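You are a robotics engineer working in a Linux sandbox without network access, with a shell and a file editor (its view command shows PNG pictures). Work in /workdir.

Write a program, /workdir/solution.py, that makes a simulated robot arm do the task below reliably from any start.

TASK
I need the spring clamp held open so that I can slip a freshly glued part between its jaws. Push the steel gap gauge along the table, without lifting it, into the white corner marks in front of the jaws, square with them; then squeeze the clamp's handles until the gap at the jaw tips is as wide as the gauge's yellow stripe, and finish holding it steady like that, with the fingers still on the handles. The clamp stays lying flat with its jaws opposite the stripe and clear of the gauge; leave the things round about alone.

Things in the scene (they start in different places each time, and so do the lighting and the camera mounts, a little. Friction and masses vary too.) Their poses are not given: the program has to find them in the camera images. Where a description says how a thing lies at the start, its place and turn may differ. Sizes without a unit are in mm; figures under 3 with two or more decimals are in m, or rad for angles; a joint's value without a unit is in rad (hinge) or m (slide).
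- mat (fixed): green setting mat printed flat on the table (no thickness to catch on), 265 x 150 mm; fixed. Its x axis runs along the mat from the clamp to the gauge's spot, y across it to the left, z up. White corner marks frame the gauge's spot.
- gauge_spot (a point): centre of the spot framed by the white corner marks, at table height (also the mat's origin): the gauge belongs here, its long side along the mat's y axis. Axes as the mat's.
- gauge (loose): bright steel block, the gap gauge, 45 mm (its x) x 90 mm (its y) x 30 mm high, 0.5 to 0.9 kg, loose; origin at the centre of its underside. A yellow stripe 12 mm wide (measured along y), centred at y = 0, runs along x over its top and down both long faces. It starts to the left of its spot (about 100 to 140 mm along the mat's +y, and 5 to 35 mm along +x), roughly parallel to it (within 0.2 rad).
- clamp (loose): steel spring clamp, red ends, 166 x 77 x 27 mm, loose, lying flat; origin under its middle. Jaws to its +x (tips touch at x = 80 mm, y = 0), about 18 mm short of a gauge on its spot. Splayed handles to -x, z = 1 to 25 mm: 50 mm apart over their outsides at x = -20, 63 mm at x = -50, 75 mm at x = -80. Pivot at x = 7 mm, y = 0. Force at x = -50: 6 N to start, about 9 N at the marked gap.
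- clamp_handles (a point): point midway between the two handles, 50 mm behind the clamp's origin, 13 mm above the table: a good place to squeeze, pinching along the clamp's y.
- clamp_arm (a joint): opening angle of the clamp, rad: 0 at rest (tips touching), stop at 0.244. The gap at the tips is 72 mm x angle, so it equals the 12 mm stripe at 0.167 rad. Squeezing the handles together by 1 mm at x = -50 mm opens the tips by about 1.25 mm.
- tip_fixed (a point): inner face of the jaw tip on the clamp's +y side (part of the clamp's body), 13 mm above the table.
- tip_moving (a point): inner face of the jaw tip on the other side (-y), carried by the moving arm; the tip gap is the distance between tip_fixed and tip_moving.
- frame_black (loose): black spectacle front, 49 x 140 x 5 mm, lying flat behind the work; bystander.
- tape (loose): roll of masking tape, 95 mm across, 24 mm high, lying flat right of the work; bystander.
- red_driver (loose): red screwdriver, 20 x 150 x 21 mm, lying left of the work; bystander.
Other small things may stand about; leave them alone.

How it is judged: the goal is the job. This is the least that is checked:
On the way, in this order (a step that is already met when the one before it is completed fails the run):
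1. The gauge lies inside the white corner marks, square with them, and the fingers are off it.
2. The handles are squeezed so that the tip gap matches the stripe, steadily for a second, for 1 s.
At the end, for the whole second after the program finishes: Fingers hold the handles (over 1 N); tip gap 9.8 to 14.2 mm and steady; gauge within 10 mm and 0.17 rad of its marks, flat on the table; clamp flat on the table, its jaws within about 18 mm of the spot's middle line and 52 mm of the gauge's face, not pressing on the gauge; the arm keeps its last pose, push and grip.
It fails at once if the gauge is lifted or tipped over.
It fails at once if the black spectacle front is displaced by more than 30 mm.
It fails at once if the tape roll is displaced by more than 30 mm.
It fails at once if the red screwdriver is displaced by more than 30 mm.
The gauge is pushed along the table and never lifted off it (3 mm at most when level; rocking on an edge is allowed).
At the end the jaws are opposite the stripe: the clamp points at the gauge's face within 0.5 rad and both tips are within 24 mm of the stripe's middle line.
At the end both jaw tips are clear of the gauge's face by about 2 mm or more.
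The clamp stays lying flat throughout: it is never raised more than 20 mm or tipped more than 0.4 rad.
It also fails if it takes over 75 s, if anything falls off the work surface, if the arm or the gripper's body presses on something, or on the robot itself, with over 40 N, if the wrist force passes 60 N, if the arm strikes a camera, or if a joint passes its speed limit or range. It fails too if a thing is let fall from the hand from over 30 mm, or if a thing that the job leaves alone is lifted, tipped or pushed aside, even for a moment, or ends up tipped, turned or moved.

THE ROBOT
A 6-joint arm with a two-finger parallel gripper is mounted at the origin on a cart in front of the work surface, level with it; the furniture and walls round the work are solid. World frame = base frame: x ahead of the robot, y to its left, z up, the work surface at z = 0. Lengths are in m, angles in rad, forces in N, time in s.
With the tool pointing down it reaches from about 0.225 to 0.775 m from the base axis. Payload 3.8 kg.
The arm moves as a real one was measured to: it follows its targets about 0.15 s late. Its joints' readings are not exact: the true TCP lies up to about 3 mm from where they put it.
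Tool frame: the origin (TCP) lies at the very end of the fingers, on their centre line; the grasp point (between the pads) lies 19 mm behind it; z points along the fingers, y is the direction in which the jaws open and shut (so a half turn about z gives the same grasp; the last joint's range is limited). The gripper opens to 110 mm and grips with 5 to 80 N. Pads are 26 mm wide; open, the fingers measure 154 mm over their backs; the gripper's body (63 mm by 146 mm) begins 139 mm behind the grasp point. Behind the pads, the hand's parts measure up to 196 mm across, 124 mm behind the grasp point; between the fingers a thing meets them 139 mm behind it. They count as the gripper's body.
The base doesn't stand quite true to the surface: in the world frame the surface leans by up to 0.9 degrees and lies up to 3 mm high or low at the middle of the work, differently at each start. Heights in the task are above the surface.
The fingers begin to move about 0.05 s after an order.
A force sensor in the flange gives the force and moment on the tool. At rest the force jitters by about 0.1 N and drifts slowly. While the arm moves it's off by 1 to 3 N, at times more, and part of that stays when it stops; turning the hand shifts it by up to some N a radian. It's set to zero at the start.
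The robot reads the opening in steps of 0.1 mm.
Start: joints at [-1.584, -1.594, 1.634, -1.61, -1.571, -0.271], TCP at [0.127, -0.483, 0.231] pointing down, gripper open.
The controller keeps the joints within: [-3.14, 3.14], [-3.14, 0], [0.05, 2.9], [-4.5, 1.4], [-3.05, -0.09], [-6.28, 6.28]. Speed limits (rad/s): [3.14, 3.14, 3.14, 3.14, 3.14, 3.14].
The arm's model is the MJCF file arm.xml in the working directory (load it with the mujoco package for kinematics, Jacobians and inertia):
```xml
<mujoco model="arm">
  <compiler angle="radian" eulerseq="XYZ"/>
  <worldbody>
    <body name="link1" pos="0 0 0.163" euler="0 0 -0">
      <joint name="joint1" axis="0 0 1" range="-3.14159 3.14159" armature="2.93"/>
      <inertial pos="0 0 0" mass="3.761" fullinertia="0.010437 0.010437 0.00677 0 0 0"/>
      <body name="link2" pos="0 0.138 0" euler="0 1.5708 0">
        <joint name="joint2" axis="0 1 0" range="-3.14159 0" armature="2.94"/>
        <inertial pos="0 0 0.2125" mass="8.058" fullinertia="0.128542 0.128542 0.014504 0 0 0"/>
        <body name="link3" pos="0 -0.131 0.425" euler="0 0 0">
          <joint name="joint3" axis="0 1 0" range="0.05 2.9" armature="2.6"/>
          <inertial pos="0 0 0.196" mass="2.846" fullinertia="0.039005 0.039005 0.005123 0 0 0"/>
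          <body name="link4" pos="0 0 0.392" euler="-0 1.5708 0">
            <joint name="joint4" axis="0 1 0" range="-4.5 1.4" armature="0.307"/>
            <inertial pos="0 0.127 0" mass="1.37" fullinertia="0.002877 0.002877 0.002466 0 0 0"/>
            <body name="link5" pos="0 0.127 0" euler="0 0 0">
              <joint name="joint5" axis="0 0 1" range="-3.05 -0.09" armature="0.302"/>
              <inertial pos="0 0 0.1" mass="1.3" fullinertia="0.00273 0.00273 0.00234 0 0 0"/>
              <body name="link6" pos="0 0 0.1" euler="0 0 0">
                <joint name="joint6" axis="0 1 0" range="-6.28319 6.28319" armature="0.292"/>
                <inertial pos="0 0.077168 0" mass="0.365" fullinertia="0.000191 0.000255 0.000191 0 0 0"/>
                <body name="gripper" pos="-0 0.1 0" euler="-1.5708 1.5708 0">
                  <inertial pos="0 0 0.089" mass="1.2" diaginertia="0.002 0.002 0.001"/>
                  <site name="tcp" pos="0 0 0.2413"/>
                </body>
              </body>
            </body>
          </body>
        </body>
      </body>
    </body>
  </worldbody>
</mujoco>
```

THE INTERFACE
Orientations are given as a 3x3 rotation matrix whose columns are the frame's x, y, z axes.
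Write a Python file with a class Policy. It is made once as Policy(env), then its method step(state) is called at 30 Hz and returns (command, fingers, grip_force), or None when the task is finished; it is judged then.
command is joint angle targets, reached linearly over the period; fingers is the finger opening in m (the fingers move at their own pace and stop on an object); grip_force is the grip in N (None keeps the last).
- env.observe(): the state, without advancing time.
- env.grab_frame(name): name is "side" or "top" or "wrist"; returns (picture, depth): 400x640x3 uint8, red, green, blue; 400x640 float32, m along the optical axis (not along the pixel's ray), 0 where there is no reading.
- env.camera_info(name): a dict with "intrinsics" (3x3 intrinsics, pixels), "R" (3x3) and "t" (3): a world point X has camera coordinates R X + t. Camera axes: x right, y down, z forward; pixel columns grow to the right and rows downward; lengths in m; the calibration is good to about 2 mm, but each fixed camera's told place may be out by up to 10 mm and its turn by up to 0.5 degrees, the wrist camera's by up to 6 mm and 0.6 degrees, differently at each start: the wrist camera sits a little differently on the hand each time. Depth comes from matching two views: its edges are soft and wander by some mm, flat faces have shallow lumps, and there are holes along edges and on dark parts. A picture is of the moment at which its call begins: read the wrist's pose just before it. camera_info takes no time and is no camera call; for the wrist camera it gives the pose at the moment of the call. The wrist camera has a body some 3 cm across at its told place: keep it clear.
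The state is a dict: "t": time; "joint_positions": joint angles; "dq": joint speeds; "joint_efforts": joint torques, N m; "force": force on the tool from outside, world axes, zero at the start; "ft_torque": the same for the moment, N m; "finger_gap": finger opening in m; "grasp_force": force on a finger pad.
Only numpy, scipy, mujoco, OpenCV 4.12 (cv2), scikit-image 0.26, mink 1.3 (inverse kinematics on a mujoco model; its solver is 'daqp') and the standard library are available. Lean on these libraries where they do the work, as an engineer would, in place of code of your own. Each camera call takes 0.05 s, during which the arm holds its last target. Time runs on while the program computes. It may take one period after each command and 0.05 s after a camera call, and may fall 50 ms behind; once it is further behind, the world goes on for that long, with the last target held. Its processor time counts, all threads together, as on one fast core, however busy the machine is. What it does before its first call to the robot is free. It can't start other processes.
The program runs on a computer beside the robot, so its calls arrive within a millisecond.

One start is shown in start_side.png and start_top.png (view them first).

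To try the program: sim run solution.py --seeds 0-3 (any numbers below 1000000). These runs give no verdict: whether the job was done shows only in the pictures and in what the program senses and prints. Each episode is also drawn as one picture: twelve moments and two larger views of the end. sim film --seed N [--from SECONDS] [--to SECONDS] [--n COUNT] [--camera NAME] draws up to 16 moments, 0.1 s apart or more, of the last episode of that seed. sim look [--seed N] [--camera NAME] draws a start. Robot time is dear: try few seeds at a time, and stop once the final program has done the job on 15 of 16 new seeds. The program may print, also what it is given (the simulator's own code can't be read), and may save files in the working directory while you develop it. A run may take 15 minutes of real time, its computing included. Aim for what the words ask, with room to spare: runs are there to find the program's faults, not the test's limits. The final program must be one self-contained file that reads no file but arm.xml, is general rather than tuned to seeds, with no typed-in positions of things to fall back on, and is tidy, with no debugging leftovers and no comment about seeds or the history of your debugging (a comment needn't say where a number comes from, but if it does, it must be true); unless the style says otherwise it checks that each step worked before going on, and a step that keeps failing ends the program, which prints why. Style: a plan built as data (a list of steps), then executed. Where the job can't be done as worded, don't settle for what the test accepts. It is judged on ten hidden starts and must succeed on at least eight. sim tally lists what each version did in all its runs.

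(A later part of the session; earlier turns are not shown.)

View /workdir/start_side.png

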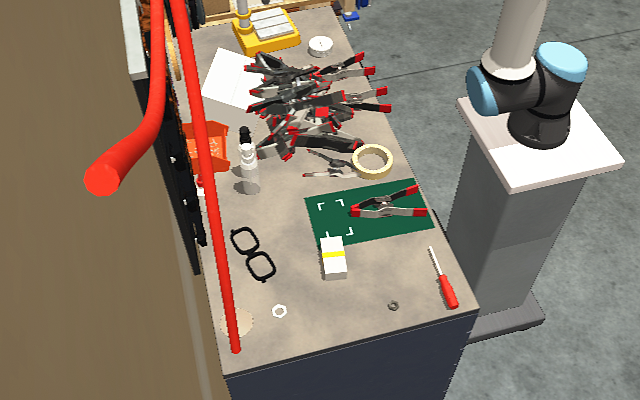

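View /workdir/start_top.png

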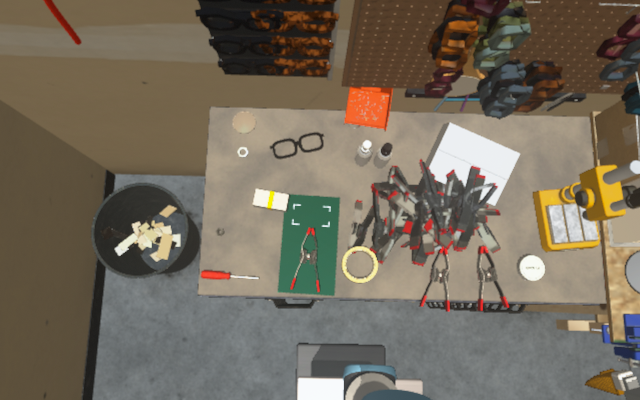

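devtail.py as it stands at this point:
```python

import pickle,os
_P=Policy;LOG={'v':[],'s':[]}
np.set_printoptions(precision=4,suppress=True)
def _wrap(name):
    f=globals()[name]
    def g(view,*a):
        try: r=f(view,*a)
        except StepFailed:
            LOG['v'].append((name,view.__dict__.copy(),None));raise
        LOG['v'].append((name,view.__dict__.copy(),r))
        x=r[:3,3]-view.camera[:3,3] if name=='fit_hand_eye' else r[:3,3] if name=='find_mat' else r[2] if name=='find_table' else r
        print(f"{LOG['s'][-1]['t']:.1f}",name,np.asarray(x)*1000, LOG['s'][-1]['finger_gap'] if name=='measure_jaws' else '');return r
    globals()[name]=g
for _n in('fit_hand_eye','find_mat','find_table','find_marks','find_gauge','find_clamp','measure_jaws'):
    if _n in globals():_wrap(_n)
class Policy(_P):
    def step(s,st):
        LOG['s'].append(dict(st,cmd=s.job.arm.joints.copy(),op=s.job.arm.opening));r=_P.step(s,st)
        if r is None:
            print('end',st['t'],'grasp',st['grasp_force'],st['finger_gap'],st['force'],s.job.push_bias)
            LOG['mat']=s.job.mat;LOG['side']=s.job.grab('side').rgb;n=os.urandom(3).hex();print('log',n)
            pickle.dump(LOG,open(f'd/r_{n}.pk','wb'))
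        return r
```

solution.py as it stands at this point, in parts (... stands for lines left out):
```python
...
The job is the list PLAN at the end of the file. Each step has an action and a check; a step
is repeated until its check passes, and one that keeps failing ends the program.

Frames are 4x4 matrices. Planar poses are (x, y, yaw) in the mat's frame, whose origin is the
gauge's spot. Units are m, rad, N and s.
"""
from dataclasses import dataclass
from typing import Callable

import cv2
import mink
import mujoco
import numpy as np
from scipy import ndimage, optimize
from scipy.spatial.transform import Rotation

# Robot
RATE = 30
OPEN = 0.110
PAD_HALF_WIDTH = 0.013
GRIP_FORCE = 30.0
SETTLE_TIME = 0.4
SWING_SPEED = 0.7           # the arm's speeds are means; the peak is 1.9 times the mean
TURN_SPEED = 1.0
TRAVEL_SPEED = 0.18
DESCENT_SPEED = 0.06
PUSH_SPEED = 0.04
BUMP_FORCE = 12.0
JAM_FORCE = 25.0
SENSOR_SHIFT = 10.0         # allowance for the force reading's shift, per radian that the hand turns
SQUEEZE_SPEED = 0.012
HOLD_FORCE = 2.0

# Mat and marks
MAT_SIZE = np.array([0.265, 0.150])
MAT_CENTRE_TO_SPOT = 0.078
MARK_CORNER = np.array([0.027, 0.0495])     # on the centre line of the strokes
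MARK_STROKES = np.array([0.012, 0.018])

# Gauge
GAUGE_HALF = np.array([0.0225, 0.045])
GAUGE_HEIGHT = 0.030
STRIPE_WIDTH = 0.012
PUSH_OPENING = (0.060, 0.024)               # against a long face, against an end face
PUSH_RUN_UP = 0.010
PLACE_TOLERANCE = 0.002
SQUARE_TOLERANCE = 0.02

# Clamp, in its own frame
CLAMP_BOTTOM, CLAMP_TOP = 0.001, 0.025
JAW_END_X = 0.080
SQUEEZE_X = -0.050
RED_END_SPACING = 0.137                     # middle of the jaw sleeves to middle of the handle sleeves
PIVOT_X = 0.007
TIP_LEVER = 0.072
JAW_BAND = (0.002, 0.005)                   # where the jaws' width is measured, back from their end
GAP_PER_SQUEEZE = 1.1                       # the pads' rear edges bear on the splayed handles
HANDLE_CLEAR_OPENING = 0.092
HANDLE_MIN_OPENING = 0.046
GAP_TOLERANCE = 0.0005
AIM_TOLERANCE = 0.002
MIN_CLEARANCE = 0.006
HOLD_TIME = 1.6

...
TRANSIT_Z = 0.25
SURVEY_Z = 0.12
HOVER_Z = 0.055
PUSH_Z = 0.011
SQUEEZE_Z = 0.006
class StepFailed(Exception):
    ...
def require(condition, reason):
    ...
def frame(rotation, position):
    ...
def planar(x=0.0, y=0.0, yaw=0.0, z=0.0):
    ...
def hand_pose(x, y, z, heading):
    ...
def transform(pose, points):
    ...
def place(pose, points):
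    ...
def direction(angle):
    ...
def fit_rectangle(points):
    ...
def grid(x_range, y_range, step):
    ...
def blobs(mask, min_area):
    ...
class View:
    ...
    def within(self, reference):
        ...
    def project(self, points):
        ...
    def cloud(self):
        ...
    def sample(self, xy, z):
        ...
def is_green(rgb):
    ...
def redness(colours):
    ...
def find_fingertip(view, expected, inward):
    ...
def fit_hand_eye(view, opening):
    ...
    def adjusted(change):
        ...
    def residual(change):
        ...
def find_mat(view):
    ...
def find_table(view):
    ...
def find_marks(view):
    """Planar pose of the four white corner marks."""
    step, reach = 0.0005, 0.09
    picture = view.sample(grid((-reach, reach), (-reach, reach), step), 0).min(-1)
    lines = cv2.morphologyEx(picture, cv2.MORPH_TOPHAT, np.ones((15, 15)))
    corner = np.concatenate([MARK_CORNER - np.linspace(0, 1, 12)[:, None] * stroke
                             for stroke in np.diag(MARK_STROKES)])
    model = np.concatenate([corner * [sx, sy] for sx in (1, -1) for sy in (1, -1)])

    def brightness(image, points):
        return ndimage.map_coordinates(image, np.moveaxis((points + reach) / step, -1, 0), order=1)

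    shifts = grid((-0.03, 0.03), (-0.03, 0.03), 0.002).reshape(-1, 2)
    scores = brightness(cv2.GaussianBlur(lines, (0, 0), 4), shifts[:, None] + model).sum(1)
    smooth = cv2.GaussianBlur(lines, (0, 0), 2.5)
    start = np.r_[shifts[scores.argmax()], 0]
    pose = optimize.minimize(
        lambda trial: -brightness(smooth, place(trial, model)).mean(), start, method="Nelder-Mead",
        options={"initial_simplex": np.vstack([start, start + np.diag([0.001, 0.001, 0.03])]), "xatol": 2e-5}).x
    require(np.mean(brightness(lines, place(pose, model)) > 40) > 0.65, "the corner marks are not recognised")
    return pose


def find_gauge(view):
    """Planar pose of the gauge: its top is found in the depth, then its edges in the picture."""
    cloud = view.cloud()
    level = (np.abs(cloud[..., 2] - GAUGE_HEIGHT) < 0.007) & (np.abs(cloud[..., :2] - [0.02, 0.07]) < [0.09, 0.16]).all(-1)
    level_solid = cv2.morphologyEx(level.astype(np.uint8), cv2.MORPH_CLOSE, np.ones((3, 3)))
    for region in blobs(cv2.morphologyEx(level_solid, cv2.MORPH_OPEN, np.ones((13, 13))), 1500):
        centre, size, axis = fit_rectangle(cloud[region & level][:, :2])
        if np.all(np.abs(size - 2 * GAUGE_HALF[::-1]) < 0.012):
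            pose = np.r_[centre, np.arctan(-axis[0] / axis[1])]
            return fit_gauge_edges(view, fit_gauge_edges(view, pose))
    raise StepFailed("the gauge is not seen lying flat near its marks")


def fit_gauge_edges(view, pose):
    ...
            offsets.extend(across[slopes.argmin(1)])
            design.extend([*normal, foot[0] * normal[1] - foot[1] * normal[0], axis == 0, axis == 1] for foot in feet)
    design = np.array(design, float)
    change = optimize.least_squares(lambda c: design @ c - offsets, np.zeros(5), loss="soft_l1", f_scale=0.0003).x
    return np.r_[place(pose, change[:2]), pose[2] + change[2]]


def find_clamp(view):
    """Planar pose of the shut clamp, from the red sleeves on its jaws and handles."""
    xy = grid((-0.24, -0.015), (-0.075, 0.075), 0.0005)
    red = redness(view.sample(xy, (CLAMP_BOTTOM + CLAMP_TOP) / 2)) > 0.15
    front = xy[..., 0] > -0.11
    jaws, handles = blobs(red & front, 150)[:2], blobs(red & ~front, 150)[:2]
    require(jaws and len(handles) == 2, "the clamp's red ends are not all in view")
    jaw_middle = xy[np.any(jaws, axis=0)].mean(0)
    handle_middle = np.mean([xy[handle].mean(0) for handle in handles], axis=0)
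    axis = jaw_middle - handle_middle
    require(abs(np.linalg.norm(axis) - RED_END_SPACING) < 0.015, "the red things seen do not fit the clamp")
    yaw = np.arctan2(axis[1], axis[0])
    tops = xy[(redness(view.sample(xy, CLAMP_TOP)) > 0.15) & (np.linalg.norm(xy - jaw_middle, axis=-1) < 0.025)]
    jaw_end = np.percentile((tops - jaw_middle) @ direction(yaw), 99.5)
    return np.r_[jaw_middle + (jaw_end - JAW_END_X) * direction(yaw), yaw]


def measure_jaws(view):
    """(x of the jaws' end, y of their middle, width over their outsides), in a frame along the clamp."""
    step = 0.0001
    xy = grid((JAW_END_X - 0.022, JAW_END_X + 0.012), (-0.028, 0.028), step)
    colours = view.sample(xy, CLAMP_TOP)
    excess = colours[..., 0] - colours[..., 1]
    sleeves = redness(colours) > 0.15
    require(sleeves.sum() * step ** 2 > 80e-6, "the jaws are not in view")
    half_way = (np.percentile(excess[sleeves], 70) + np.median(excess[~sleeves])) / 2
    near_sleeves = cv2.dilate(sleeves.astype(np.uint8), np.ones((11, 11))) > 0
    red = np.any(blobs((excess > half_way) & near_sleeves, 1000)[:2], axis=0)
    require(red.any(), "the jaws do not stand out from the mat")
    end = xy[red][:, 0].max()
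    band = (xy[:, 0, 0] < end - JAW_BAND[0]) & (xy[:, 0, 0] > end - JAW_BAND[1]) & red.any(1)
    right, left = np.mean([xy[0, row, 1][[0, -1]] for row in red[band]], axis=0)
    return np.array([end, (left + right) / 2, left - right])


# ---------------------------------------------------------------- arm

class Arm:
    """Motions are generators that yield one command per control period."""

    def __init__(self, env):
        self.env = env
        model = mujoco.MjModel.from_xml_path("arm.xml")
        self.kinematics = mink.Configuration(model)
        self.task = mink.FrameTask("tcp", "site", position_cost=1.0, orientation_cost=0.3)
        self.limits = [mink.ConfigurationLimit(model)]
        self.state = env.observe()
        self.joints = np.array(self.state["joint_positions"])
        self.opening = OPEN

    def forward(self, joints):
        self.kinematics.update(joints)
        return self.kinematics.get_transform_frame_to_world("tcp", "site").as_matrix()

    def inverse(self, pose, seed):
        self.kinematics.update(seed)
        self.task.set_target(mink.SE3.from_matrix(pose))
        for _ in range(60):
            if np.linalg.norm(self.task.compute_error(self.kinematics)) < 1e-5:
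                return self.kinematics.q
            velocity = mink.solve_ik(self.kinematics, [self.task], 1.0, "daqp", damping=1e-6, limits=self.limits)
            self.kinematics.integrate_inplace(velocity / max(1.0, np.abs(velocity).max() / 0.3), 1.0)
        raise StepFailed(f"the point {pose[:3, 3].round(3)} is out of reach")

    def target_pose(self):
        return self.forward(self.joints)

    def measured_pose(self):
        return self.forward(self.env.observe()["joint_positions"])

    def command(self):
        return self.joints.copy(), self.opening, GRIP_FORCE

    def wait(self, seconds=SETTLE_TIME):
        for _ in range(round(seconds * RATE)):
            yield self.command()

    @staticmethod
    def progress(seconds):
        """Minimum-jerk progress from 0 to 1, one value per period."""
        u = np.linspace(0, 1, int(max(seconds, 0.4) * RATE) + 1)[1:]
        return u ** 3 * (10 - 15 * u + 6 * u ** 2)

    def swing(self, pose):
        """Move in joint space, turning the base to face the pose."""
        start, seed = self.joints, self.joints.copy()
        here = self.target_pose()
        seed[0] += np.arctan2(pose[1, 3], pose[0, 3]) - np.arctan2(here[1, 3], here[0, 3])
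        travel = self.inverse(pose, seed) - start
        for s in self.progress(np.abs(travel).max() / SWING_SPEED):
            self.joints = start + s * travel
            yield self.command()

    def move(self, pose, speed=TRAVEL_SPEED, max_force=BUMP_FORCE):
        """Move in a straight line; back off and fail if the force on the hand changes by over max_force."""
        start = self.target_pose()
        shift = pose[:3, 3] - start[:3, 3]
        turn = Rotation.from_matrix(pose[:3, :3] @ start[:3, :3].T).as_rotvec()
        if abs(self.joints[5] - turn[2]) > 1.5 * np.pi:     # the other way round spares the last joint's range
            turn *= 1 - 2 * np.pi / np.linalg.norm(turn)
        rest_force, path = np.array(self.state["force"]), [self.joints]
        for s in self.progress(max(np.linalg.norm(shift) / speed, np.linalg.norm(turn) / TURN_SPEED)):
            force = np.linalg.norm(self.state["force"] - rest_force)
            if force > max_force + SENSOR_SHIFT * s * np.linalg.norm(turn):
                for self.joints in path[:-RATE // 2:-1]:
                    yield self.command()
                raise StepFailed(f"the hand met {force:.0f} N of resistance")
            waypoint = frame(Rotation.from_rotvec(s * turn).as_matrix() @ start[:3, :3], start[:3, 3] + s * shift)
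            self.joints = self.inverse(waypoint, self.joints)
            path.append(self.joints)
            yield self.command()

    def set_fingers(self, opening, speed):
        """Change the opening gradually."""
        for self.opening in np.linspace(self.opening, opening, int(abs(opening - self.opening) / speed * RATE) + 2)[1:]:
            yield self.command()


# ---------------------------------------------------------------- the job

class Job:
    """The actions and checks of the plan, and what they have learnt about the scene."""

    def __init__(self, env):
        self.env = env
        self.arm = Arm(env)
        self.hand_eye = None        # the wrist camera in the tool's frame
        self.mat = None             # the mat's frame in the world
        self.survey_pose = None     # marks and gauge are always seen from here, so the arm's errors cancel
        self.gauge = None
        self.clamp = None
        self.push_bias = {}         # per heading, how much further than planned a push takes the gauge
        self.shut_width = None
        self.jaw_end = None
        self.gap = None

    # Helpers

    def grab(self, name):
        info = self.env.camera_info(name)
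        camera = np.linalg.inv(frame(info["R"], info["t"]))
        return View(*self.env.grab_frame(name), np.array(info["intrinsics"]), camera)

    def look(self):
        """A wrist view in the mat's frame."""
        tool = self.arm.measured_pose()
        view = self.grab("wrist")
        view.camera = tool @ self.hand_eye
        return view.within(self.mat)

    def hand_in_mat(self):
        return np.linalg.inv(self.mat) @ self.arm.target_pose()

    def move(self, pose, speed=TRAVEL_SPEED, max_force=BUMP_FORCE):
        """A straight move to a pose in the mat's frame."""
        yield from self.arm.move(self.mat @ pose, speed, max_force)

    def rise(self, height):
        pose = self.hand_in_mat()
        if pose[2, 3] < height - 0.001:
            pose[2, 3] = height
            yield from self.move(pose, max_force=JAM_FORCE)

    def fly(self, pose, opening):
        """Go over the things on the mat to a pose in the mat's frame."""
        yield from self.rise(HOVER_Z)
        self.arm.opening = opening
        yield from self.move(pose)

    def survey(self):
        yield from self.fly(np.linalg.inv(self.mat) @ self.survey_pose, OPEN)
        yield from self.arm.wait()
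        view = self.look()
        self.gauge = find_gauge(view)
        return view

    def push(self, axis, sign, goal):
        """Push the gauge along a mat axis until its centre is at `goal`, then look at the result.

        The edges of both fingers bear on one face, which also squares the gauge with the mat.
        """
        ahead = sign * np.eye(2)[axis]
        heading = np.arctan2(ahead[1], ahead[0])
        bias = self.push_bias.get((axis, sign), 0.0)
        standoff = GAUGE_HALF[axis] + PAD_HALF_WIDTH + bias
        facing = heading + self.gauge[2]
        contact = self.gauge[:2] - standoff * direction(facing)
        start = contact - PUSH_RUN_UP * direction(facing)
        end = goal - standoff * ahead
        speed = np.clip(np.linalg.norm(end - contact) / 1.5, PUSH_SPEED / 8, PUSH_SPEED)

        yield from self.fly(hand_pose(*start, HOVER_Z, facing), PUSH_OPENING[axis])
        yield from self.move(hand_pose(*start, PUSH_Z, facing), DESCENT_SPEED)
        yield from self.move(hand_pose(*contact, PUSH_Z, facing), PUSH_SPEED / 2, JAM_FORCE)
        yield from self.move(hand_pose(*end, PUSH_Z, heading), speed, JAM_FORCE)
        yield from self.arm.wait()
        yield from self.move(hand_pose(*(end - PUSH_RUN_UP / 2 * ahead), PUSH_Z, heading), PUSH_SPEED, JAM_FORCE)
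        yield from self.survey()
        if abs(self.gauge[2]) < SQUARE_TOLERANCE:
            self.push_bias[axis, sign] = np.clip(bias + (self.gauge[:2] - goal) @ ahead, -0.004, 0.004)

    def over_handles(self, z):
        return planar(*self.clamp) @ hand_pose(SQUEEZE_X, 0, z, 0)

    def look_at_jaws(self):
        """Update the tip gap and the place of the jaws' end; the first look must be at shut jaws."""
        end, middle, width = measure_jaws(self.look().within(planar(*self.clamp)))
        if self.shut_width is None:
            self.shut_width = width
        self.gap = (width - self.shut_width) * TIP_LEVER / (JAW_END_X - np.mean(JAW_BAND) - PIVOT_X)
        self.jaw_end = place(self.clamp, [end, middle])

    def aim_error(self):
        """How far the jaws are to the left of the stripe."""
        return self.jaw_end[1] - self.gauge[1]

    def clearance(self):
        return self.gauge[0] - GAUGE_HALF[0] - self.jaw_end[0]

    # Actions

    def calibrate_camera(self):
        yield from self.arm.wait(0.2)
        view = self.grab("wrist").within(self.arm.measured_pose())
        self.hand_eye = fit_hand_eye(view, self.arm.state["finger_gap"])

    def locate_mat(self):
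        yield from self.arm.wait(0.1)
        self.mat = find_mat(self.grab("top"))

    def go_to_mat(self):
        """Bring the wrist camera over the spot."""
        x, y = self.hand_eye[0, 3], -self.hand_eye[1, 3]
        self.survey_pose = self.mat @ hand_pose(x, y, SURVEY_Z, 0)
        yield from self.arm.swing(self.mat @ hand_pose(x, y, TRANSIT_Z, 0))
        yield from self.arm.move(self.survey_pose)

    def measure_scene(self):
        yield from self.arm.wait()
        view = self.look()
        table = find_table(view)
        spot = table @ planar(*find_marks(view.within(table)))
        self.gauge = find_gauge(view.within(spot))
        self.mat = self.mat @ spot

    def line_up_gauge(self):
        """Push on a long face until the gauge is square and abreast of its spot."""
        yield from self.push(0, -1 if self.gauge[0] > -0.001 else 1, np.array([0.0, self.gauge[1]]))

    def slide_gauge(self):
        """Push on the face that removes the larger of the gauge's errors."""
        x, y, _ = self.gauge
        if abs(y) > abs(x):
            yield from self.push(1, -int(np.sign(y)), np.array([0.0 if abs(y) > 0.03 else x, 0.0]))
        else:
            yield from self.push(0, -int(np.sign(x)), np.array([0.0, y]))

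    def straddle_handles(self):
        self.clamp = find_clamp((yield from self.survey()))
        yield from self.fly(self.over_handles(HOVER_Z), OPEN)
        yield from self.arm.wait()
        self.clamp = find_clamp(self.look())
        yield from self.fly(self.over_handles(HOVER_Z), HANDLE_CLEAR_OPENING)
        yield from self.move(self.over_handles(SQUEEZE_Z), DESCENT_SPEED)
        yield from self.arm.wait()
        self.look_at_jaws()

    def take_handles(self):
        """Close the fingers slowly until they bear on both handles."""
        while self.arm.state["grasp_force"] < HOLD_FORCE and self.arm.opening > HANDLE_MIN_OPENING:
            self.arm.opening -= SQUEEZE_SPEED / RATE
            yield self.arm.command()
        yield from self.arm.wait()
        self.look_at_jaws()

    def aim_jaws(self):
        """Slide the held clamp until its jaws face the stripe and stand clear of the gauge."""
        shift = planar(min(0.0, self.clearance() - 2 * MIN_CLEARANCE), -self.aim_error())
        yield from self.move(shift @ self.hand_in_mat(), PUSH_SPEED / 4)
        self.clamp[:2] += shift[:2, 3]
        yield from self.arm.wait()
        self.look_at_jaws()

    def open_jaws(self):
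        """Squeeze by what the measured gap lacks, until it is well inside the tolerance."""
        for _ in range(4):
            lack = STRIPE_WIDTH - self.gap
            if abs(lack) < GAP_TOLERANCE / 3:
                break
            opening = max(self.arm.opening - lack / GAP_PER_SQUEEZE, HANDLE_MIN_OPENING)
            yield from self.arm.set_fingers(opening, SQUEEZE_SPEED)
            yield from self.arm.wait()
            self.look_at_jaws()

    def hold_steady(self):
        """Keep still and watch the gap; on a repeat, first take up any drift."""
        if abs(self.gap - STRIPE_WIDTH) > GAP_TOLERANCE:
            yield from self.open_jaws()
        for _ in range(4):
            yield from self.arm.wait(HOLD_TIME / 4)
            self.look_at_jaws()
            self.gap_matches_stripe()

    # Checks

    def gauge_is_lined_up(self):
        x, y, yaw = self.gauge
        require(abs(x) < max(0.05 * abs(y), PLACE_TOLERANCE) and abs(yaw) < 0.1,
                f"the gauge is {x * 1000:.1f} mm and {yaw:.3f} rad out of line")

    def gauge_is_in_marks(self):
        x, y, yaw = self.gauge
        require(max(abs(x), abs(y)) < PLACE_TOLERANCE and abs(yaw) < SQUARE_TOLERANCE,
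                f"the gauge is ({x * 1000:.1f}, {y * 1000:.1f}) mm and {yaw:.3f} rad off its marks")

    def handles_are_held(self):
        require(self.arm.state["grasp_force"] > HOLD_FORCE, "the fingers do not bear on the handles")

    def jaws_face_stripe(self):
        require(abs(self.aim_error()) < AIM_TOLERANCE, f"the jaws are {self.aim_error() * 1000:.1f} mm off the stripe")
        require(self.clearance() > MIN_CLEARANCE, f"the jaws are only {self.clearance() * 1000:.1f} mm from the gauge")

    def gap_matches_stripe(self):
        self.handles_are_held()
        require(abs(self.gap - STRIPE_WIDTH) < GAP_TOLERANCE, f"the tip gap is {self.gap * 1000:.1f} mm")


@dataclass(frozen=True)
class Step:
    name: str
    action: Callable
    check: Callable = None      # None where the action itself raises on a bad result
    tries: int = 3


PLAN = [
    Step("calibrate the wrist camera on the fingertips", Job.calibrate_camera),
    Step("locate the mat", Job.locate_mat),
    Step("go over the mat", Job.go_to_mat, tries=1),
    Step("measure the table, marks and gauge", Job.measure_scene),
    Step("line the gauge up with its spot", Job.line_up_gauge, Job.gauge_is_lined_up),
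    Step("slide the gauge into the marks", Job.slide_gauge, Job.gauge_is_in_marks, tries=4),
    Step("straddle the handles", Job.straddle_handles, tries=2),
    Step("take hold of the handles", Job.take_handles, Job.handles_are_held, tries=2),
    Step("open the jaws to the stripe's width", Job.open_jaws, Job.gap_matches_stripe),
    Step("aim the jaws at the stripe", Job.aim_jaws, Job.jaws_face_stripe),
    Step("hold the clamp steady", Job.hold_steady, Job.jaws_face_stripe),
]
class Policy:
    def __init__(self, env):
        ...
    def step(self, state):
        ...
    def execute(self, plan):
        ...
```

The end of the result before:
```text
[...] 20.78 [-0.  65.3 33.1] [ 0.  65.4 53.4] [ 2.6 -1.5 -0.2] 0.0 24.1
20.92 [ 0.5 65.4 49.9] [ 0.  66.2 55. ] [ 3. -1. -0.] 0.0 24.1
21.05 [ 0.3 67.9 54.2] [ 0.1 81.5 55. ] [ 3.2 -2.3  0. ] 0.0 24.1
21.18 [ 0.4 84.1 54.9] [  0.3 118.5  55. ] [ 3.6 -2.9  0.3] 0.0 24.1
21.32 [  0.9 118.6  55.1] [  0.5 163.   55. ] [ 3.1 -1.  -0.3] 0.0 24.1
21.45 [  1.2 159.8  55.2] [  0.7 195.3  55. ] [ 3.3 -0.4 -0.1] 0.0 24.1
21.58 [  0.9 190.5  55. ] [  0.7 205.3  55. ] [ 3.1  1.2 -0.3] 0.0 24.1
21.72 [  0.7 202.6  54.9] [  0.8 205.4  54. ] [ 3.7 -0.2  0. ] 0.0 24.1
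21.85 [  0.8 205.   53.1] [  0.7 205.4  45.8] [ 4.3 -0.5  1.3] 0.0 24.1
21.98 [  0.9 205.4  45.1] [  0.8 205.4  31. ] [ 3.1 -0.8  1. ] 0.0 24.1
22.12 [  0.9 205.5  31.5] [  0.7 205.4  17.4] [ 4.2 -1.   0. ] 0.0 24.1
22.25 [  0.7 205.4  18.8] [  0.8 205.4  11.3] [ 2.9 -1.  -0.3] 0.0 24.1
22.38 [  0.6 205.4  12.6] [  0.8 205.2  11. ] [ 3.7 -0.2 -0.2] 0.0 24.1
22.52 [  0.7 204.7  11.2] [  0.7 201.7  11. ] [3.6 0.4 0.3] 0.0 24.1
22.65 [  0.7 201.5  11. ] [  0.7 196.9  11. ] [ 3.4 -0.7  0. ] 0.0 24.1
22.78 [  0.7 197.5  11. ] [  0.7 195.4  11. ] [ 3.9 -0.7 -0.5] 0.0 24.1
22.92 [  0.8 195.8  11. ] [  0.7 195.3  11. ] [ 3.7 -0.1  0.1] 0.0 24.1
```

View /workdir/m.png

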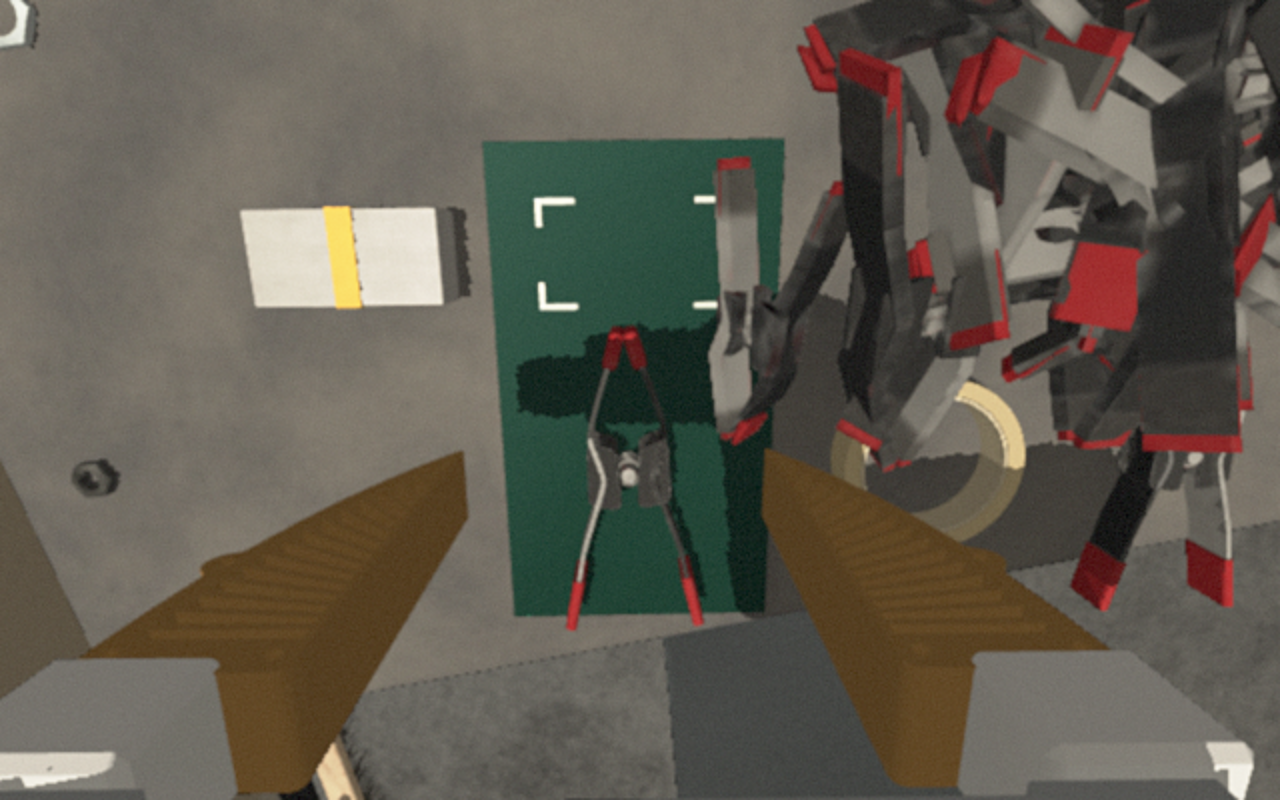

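```bash
cd /workdir; for s in $(seq 4 33); do sim look --seed $s --camera top; done | awk '{print $2}' > looks.txt; python - <<'E'
import cv2,numpy as np,pickle,solution as S
fs=open('looks.txt').read().split();t=[]
for i,f in enumerate(fs):
    a=cv2.resize(cv2.imread(f)[100:320,190:430],(260,238));cv2.putText(a,str(i+4),(3,18),0,.6,(255,255,255),2);t.append(a)
cv2.imwrite('m.png',np.vstack([np.hstack(t[i:i+6]) for i in range(0,30,6)]))
L=pickle.load(open('d/r_306032.pk','rb'));v=S.View(**[v for n,v,r in L['v'] if n=='find_gauge'][-1])
c=v.cloud().reshape(-1,3)*1e3
np.set_printoptions(linewidth=220)
print(np.arange(-30,-80,-3))
for x in range(40,-130,-10):
    print(x,[int(np.nanmax(np.r_[-1,c[(abs(c[:,0]-x)<5)&(abs(c[:,1]-y)<1.5),2]])) for y in range(-30,-80,-3)])
E
```

View /workdir/m.png

```text
[-30 -33 -36 -39 -42 -45 -48 -51 -54 -57 -60 -63 -66 -69 -72 -75 -78]
40 [2, 1, 1, 27, 29, 27, 25, 22, 19, 15, 9, 2, 2, 1, 1, 104, 119]
30 [1, 3, 1, 26, 29, 27, 26, 23, 20, 17, 11, 3, 1, 1, 1, 0, 97]
20 [1, 1, 1, 21, 27, 27, 25, 22, 19, 17, 11, 4, 1, 1, 1, 0, 66]
10 [1, 1, 1, 6, 26, 27, 25, 24, 20, 17, 12, 4, 1, 0, 1, 61, 64]
0 [1, 1, 2, 6, 25, 26, 25, 22, 20, 17, 14, 9, 2, 1, 55, 59, 60]
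-10 [1, 1, 1, 1, 22, 25, 23, 21, 19, 16, 14, 12, 4, 52, 54, 55, 53]
-20 [1, 1, 1, 1, 21, 25, 27, 28, 26, 37, 39, 36, 47, 50, 50, 49, 46]
-30 [1, 2, 1, 2, 19, 21, 25, 27, 26, 38, 40, 43, 44, 45, 42, 37, 35]
-40 [1, 1, 1, 13, 18, 22, 24, 25, 27, 33, 37, 42, 43, 41, 36, 29, 29]
-50 [1, 1, 4, 14, 18, 21, 23, 22, 19, 32, 37, 40, 39, 37, 32, 29, 26]
-60 [270, 270, 278, 278, 279, 279, 278, 278, 279, 279, 279, 277, 275, 272, 30, 27, 25]
-70 [270, 270, 270, 270, 270, 269, 269, 269, 270, 270, 270, 269, 269, 269, 269, 267, 266]
-80 [257, 258, 255, 3, 11, 240, 260, 258, 259, 258, 107, 113, 122, 135, 124, 124, 159]
-90 [243, 247, 245, 249, 8, 241, 241, 241, 249, 249, 16, 69, 46, 80, 89, 63, 62]
-100 [240, 0, 232, 1, 6, 235, 237, 238, 235, 238, 237, 234, 3, 14, 34, 41, 49]
-110 [1, 0, 225, 1, 1, 1, 1, 213, 218, 1, 1, 1, 13, 2, -1, -1, -1]
-120 [0, 0, 0, 216, 0, 1, 1, 1, 198, 200, 204, 218, 219, 217, 210, -1, -1]
```

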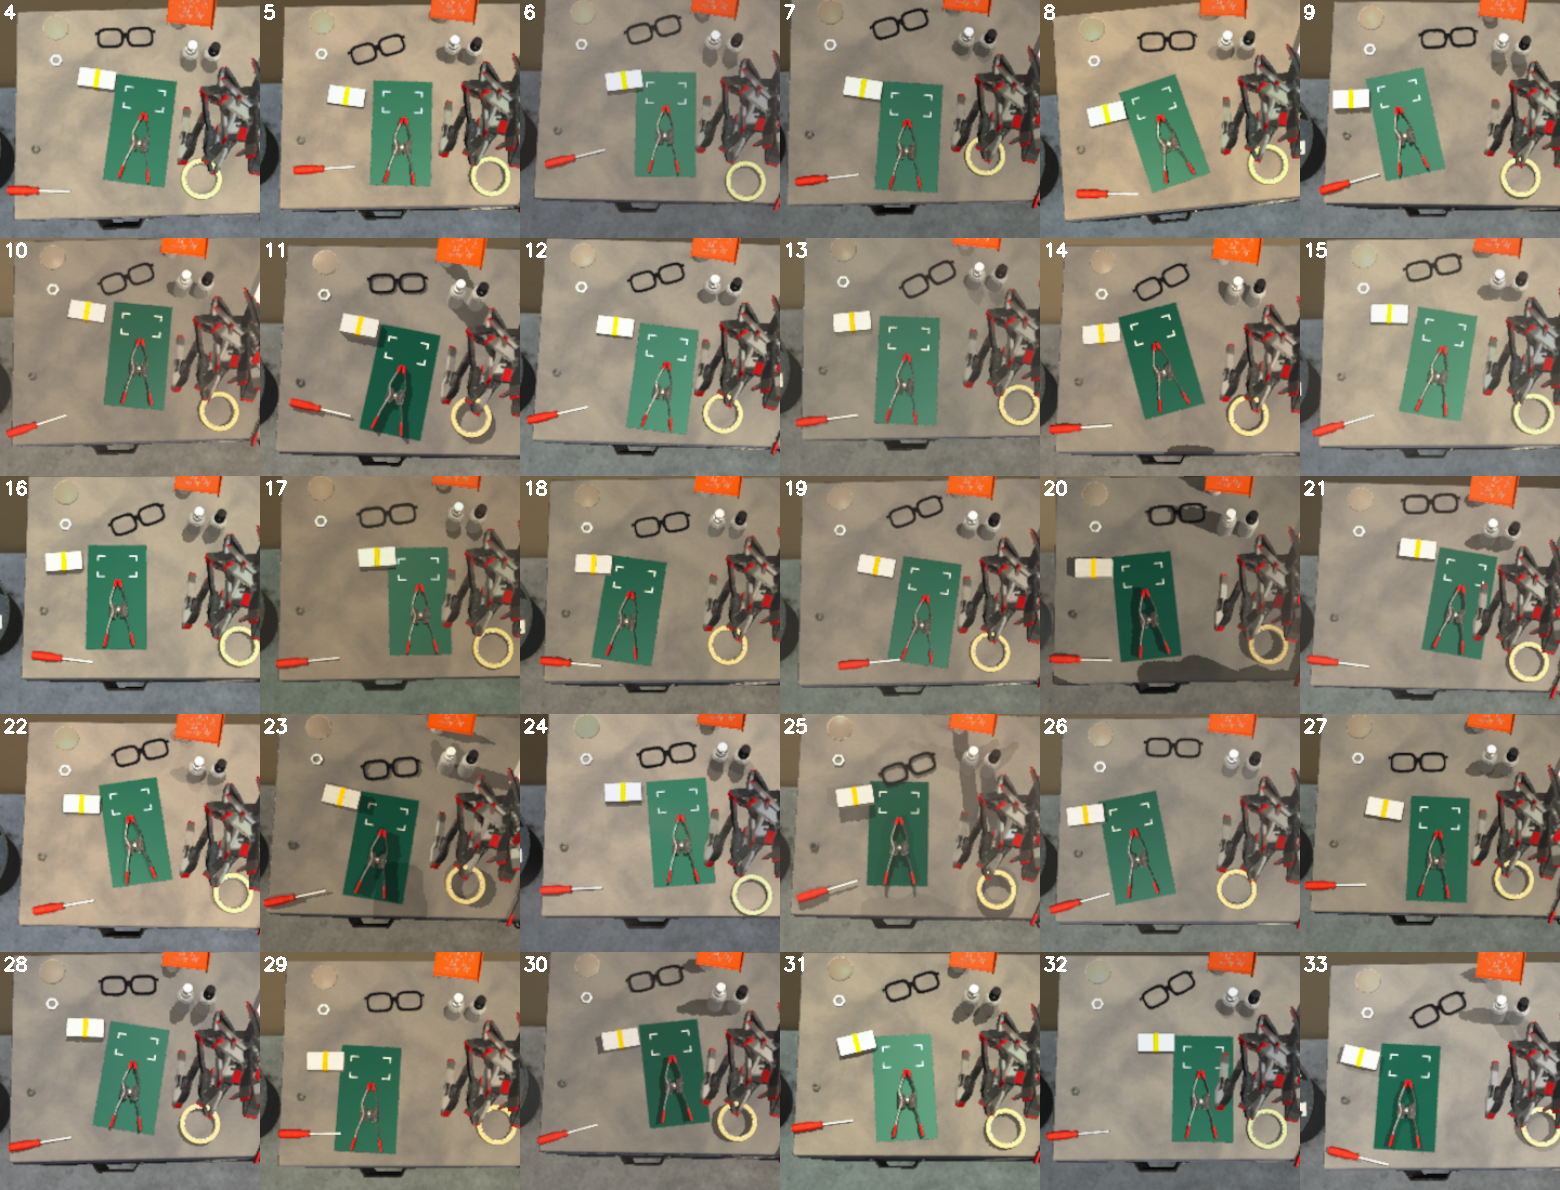

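```bash
cd /workdir; python - <<'E'
s=open('solution.py').read()
def rep(a,b):
    global s
    assert s.count(a)==1,a
    s=s.replace(a,b)
def between(a,b,new):
    global s
    i=s.index(a);j=s.index(b,i);s=s[:i]+new+s[j:]
rep('from typing','from itertools import combinations\nfrom typing')
rep('''BUMP_FORCE = 12.0
JAM_FORCE = 25.0
''','''BUMP_FORCE = 10.0
ESCAPE_FORCE = 25.0         # the limit while rising clear of things
''')
rep('PLACE_TOLERANCE = 0.002\n','''PLACE_TOLERANCE = 0.0025                    # for each corner; the marks leave 3 mm all round
OBSTACLE_MARGIN = 0.0005
''')
rep('''HANDLE_CLEAR_OPENING = 0.092''','''HANDLE_CLEAR_OPENING = 0.082''')
rep('''RED_END_SPACING = 0.137                     # middle of the jaw sleeves to middle of the handle sleeves
''','''SLEEVE_DISTANCES = np.array([0.142, 0.142, 0.066])      # jaws to each handle, handle to handle
''')
rep('> 40) > 0.65','> 40) > 0.45')
between('''    front = xy[..., 0] > -0.11''','''    yaw = np.arctan2(axis[1], axis[0])''','''    red = cv2.morphologyEx(red.astype(np.uint8), cv2.MORPH_CLOSE, np.ones((5, 5))) > 0
    sleeves = [xy[blob].mean(0) for blob in blobs(red, 200)]
    candidates = [np.array([jaws, *handles]) for jaws in sleeves if jaws[0] > -0.11
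                  for handles in combinations([sleeve for sleeve in sleeves if sleeve[0] < -0.11], 2)]
    require(candidates, "the clamp's red ends are not all in view")

    def misfit(ends):
        return np.abs(distance.pdist(ends) - SLEEVE_DISTANCES).max()

    ends = min(candidates, key=misfit)
    require(misfit(ends) < 0.010, "the red things seen do not fit the shut clamp")
    jaw_middle = ends[0]
    axis = jaw_middle - ends[1:].mean(0)
''')
rep('from scipy.spatial.transform','from scipy.spatial import distance\nfrom scipy.spatial.transform')
rep('''def find_clamp(view):''','''def find_intrusion(view):
    """How far anything on the right reaches into the place the gauge is to take; negative if it stays out."""
    x, y, z = view.cloud().reshape(-1, 3).T
    in_lane = (np.abs(x) < GAUGE_HALF[0]) & (y < 0.03) & (y > -0.07) & (z > 0.007) & (z < GAUGE_HEIGHT + 0.003)
    stray_points = 20
    edge = np.sort(y[in_lane])[-stray_points] if in_lane.sum() > stray_points else -0.07
    return edge + GAUGE_HALF[1]


def find_clamp(view):''')
rep('''        self.mat = self.mat @ spot
''','''        self.mat = self.mat @ spot

    def measure_room(self):
        """Choose where in the marks the gauge will stop: the middle, unless something stands that close."""
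        yield from self.arm.wait(0.1)
        self.intrusion = find_intrusion(self.look())
        self.goal_y = max(0.0, self.intrusion + OBSTACLE_MARGIN)
''')
rep('''        self.clamp = None
''','''        self.intrusion = None
        self.goal_y = None
        self.clamp = None
''')
rep('''    def gauge_is_lined_up''','''    def spot_is_free(self):
        require(self.goal_y < PLACE_TOLERANCE,
                f"something reaches {self.intrusion * 1000:.0f} mm into the gauge's place and must be cleared away")

    def gauge_is_lined_up''')
rep('''        require(max(abs(x), abs(y)) < PLACE_TOLERANCE and abs(yaw) < SQUARE_TOLERANCE,''','''        corners = GAUGE_HALF * [[1, 1], [1, -1], [-1, 1], [-1, -1]]
        require(np.abs(place(self.gauge, corners) - corners).max() < PLACE_TOLERANCE and abs(yaw) < SQUARE_TOLERANCE,''')
rep('''        x, y, _ = self.gauge
        if abs(y) > abs(x):
            yield from self.push(1, -int(np.sign(y)), np.array([0.0 if abs(y) > 0.03 else x, 0.0]))
        else:
            yield from self.push(0, -int(np.sign(x)), np.array([0.0, y]))
''','''        goal = np.array([0.0, self.goal_y])
        error = goal - self.gauge[:2]
        axis = int(np.abs(error).argmax())
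        drift = MAX_PUSH_SLANT * abs(error[axis])
        error[1 - axis] = np.clip(error[1 - axis], -drift, drift)
        yield from self.push(axis, int(np.sign(error[axis])), self.gauge[:2] + error)
''')
rep('PUSH_RUN_UP = 0.010\n','''PUSH_RUN_UP = 0.010
MAX_PUSH_SLANT = 0.08                       # sideways travel per unit of forward travel
''')
rep('max(0.05 * abs(y), PLACE','max(MAX_PUSH_SLANT * abs(y) / 2, PLACE')
between('''        yield from self.fly(hand_pose(*start, HOVER_Z''','''        yield from self.survey()
        if abs''','''        try:
            yield from self.fly(hand_pose(*start, HOVER_Z, facing), PUSH_OPENING[axis])
            yield from self.move(hand_pose(*start, PUSH_Z, facing), DESCENT_SPEED)
            yield from self.move(hand_pose(*contact, PUSH_Z, facing), PUSH_SPEED / 2)
            yield from self.move(hand_pose(*end, PUSH_Z, heading), speed)
            yield from self.arm.wait()
            yield from self.move(hand_pose(*(end - PUSH_RUN_UP / 2 * ahead), PUSH_Z, heading), PUSH_SPEED, ESCAPE_FORCE)
        except StepFailed as reason:
            print(f"A push was cut short: {reason}")
            yield from self.arm.wait()
            yield from self.survey()
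            return
''')
rep('max_force=JAM_FORCE','max_force=ESCAPE_FORCE')
rep('''    Step("line the gauge''','''    Step("find room for the gauge in its marks", Job.measure_room, Job.spot_is_free, tries=2),
    Step("line the gauge''')
rep('Job.gauge_is_in_marks, tries=4)','Job.gauge_is_in_marks)')
rep('Job.gauge_is_lined_up)','Job.gauge_is_lined_up, tries=2)')
open('solution.py','w').write(s)
E
sed -i "s/'find_clamp','measure_jaws'/'find_clamp','find_intrusion','measure_jaws'/" devtail.py
python - <<'E'
import pickle,glob,numpy as np,solution as S
np.set_printoptions(precision=4,suppress=True)
p=S.distance.pdist
for f in glob.glob('d/r_*'):
    L=pickle.load(open(f,'rb'));print(f)
    for n,v,r in L['v']:
        if n in('find_gauge','find_clamp'):
            v=S.View(**v);last=[]
            S.distance.pdist=lambda e:(last.append(p(e)),last[-1])[1]
            print(' ',n,round(S.find_intrusion(v),4),S.find_clamp(v),last[-1])
E
cat solution.py devtail.py > dev.py; sim run dev.py --seeds 21,32,24,25,20,29 | grep -v measure_jaws
```

```text
d/r_21e819.pk
  find_gauge -0.025 [-0.119  -0.0009 -0.013 ] [0.148  0.1471 0.0665]
  find_gauge -0.025 [-0.119  -0.001  -0.0134] [0.1482 0.1472 0.0665]
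  find_gauge 0.0746 [-0.1195 -0.0011 -0.0142] [0.1483 0.1469 0.0665]
  find_gauge 0.0746 [-0.1195 -0.001  -0.0139] [0.1482 0.1469 0.0665]
  find_clamp 0.0746 [-0.1195 -0.001  -0.0139] [0.1482 0.1469 0.0665]
  find_clamp 0.0746 [-0.121  -0.0002 -0.0092] [0.1476 0.1461 0.0657]
d/r_306032.pk
  find_gauge 0.0048 [-0.1146  0.0053  0.0193] [0.1477 0.1492 0.0665]
  find_gauge 0.0043 [-0.1146  0.0053  0.0188] [0.1477 0.1496 0.0666]
d/r_8e72ef.pk
  find_gauge 0.0048 [-0.1149  0.005   0.0228] [0.1473 0.1495 0.0665]
d/r_fcb555.pk
  find_gauge -0.025 [-0.1187 -0.0005 -0.0397] [0.1429 0.1472 0.0652]
  find_gauge -0.025 [-0.1187 -0.0007 -0.0398] [0.1427 0.1472 0.0652]
  find_gauge 0.0747 [-0.1187 -0.0007 -0.0393] [0.1428 0.1472 0.0652]
  find_gauge 0.0746 [-0.1188 -0.0007 -0.0396] [0.1427 0.1472 0.0652]
  find_clamp 0.0746 [-0.1188 -0.0007 -0.0396] [0.1427 0.1472 0.0652]
  find_clamp 0.0746 [-0.1226 -0.0005 -0.0352] [0.1457 0.1476 0.0657]
d/r_832a5b.pk
  find_gauge -0.025 [-0.1158  0.0025 -0.0457] [0.1472 0.149  0.0667]
  find_gauge -0.025 [-0.1157  0.0024 -0.0459] [0.1473 0.149  0.0666]
  find_gauge 0.0747 [-0.1157  0.0024 -0.0458] [0.1473 0.1493 0.0667]
  find_gauge 0.0746 [-0.1157  0.0024 -0.0455] [0.1473 0.1492 0.0667]
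  find_clamp 0.0746 [-0.1157  0.0024 -0.0455] [0.1473 0.1492 0.0667]
  find_clamp 0.0747 [-0.1188  0.0034 -0.0431] [0.1487 0.1481 0.0666]
seed 21: ran (37.32 s)
  peaks (forces smoothed over 0.04 s; joint_speed as a share of its limit): {'wrist_N': 22.94, 'joint_speed': 0.69}
  printed:
    0.2 fit_hand_eye [2.4946 1.8771 2.0674] 
    0.3 find_mat [650.4394  63.8639   0.    ] 
    3.6 find_table [ -9.3357 -20.1282 999.7538   1.1465] 
    3.6 find_marks [-4.9255 -9.7397 11.6417] 
    3.6 find_gauge [ 33.9383 127.3154  67.9504] 
    3.8 find_intrusion -25.000000000000007 
    14.2 find_gauge [ -0.0516 126.9769   3.1597] 
    A push was cut short: the hand met 14 N of resistance
    22.8 find_gauge [  0.6524  10.2814 -13.3392] 
    slide the gauge into the marks, try 1 of 3: the gauge is (0.7, 10.3) mm and -0.013 rad off its marks
    A push was cut short: the hand met 11 N of resistance
    29.3 find_gauge [ 0.5248 10.2552 -7.5812] 
    slide the gauge into the marks, try 2 of 3: the gauge is (0.5, 10.3) mm and -0.008 rad off its marks
    A push was cut short: the hand met 11 N of resistance
    35.9 find_gauge [ 0.489  10.2591 -7.3982] 
    slide the gauge into the marks, try 3 of 3: the gauge is (0.5, 10.3) mm and -0.007 rad off its marks
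    Stopped: could not slide the gauge into the marks.
    end 35.9167 grasp 0.0 0.109988 [-1.5239  0.9585  0.3542] {(0, -1): np.float64(5.163270903239197e-05)}
    log 34fa46
seed 32: ran (35.05 s)
  peaks (forces smoothed over 0.04 s; joint_speed as a share of its limit): {'wrist_N': 8.07, 'joint_speed': 0.69}
  printed:
    0.2 fit_hand_eye [1.0894 0.1763 3.471 ] 
    0.3 find_mat [605.0816  79.0823   0.    ] 
    3.6 find_table [  8.8636  -1.8651 999.959    1.3824] 
    3.6 find_marks [  1.5    -17.5001   0.0004] 
    3.6 find_gauge [ 29.9548 118.2866  15.3578] 
    3.8 find_intrusion 2.051480521634258 
    find room for the gauge in its marks, try 1 of 2: something reaches 2 mm into the gauge's place and must be cleared away
    3.9 find_intrusion 1.9911984333743429 
    14.4 find_gauge [  0.6029 118.3653   4.4882] 
    23.2 find_gauge [ -0.145   -1.9223 -15.748 ] 
    24.1 find_gauge [ -0.1441  -1.9826 -15.2446] 
    24.1 find_clamp [-115.9302    5.4608   16.256 ] 
    25.1 find_clamp [-118.0591    5.4418   18.1906] 
    Done: holding the jaws 12.0 mm apart, 13 mm in front of the gauge.
    end 33.65 grasp 7.8488588368088585 0.05332 [ 2.7811  1.7521 -0.1368] {(0, -1): np.float64(-0.0006028795678728802), (1, -1): np.float64(0.004)}
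    log 5a0615
seed 24: ran (34.98 s, 0.05 s of it while the program computed)
  peaks (forces smoothed over 0.04 s; joint_speed as a share of its limit): {'wrist_N': 2.17, 'joint_speed': 0.68}
  printed:
    0.2 fit_hand_eye [ 4.7507 -3.1624 -1.1656] 
    0.3 find_mat [628.448  112.0069   0.    ] 
    3.7 find_table [ 12.6805   5.4219 999.9049   4.9247] 
    3.7 find_marks [  7.4999 -13.5      0.0076] 
    3.7 find_gauge [ 26.3621 131.3238 -31.7185] 
    3.9 find_intrusion -25.000000000000007 
    14.4 find_gauge [ -0.2893 131.0535   1.304 ] 
    23.6 find_gauge [ 0.6323  0.2472 -2.3399] 
    24.5 find_gauge [ 0.6329  0.2695 -2.9215] 
    24.5 find_clamp [-116.8582   -0.1798  -39.3306] 
    25.5 find_clamp [-120.0287    0.6379  -35.594 ] 
    Done: holding the jaws 11.9 mm apart, 16 mm in front of the gauge.
    end 33.5833 grasp 7.768372844984697 0.053196 [ 1.4142 -3.4844 -0.0292] {(0, -1): np.float64(0.0002892886904632484), (1, -1): np.float64(-0.0002472389272118791)}
    log 426488
seed 25: ran (33.95 s)
  peaks (forces smoothed over 0.04 s; joint_speed as a share of its limit): {'wrist_N': 2.21, 'joint_speed': 0.66}
  printed:
    0.2 fit_hand_eye [-1.8223 -3.1541 -0.7117] 
    0.3 find_mat [627.8971 169.2531   0.    ] 
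    3.9 find_table [ -2.9736  -6.795  999.9725   1.7275] 
    3.9 find_marks [10.5129  2.511   0.4068] 
    3.9 find_gauge [  8.3345 109.5445 170.471 ] 
    4.0 find_intrusion -25.000000000000007 
    14.4 find_gauge [  1.3984 109.7365  -0.8   ] 
    23.1 find_gauge [ 0.1684 -0.3086  5.8888] 
    23.9 find_gauge [ 0.155  -0.3065  5.0445] 
    23.9 find_clamp [-120.8052   -3.87     30.8948] 
    24.9 find_clamp [-122.6671   -3.3809   34.426 ] 
    Done: holding the jaws 11.9 mm apart, 19 mm in front of the gauge.
    end 32.55 grasp 7.918229882952801 0.053072 [ 0.0649 -0.1117  0.6862] {(0, -1): np.float64(-0.0013983881681958181), (1, -1): np.float64(0.00030857365252083216)}
    log 503b96
seed 20: ran (34.77 s)
  peaks (forces smoothed over 0.04 s; joint_speed as a share of its limit): {'wrist_N': 2.07, 'joint_speed': 0.68}
  printed:
    0.2 fit_hand_eye [0.3794 1.1591 2.2856] 
    0.3 find_mat [611.9704 199.8753   0.    ] 
    3.9 find_table [  5.4792 -12.2706 999.9097   2.2173] 
    3.9 find_marks [ 5.5     9.0003 -0.0017] 
    3.9 find_gauge [ 25.9716 117.5113 -94.3031] 
    4.1 find_intrusion -25.000000000000007 
    14.5 find_gauge [  0.1188 117.561    0.4899] 
    23.4 find_gauge [-0.2473 -0.1877 -3.0208] 
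    24.3 find_gauge [-0.2697 -0.1869 -3.3387] 
    24.3 find_clamp [-117.8154   -4.6017   44.9204] 
    25.3 find_clamp [-120.0925   -4.6026   48.1419] 
    Done: holding the jaws 12.0 mm apart, 15 mm in front of the gauge.
    end 33.3667 grasp 7.751306432531009 0.05332 [-5.1282 -7.2488  0.1256] {(0, -1): np.float64(-0.00011884450088444274), (1, -1): np.float64(0.00018767756423735378)}
    log 7639f2
seed 29: ran (34.67 s)
  peaks (forces smoothed over 0.04 s; joint_speed as a share of its limit): {'wrist_N': 2.09, 'joint_speed': 0.67}
  printed:
    0.2 fit_hand_eye [-2.3139  1.3478  2.3717] 
    0.3 find_mat [589.9983 210.3777   0.    ] 
    4.0 find_table [  8.0605 -18.3376 999.7994   2.1602] 
    4.0 find_marks [ 5.042  -0.5256 -0.9481] 
    4.0 find_gauge [  5.8732 108.8587  45.924 ] 
    4.2 find_intrusion -25.000000000000007 
    14.4 find_gauge [  0.688  108.6031   6.1419] 
    23.0 find_gauge [0.6383 0.384  4.6459] 
    23.8 find_gauge [0.6554 0.3855 5.5705] 
    23.8 find_clamp [-119.0331   -5.9984  -14.5687] 
    24.9 find_clamp [-122.035    -5.2173  -10.9051] 
    Done: holding the jaws 12.0 mm apart, 18 mm in front of the gauge.
    end 33.2667 grasp 7.874980299008527 0.053072 [-8.0446  1.0511  0.2769] {(0, -1): np.float64(-0.0006880291023579608), (1, -1): np.float64(-0.00038398337325140327)}
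    log d6bb20
seed 20 drawn, picture: /workdir/pics/film_14_20.png
seed 21 drawn, picture: /workdir/pics/film_14_21.png
seed 24 drawn, picture: /workdir/pics/film_14_24.png
seed 25 drawn, picture: /workdir/pics/film_14_25.png
seed 29 drawn, picture: /workdir/pics/film_14_29.png
seed 32 drawn, picture: /workdir/pics/film_14_32.png
6 run
```

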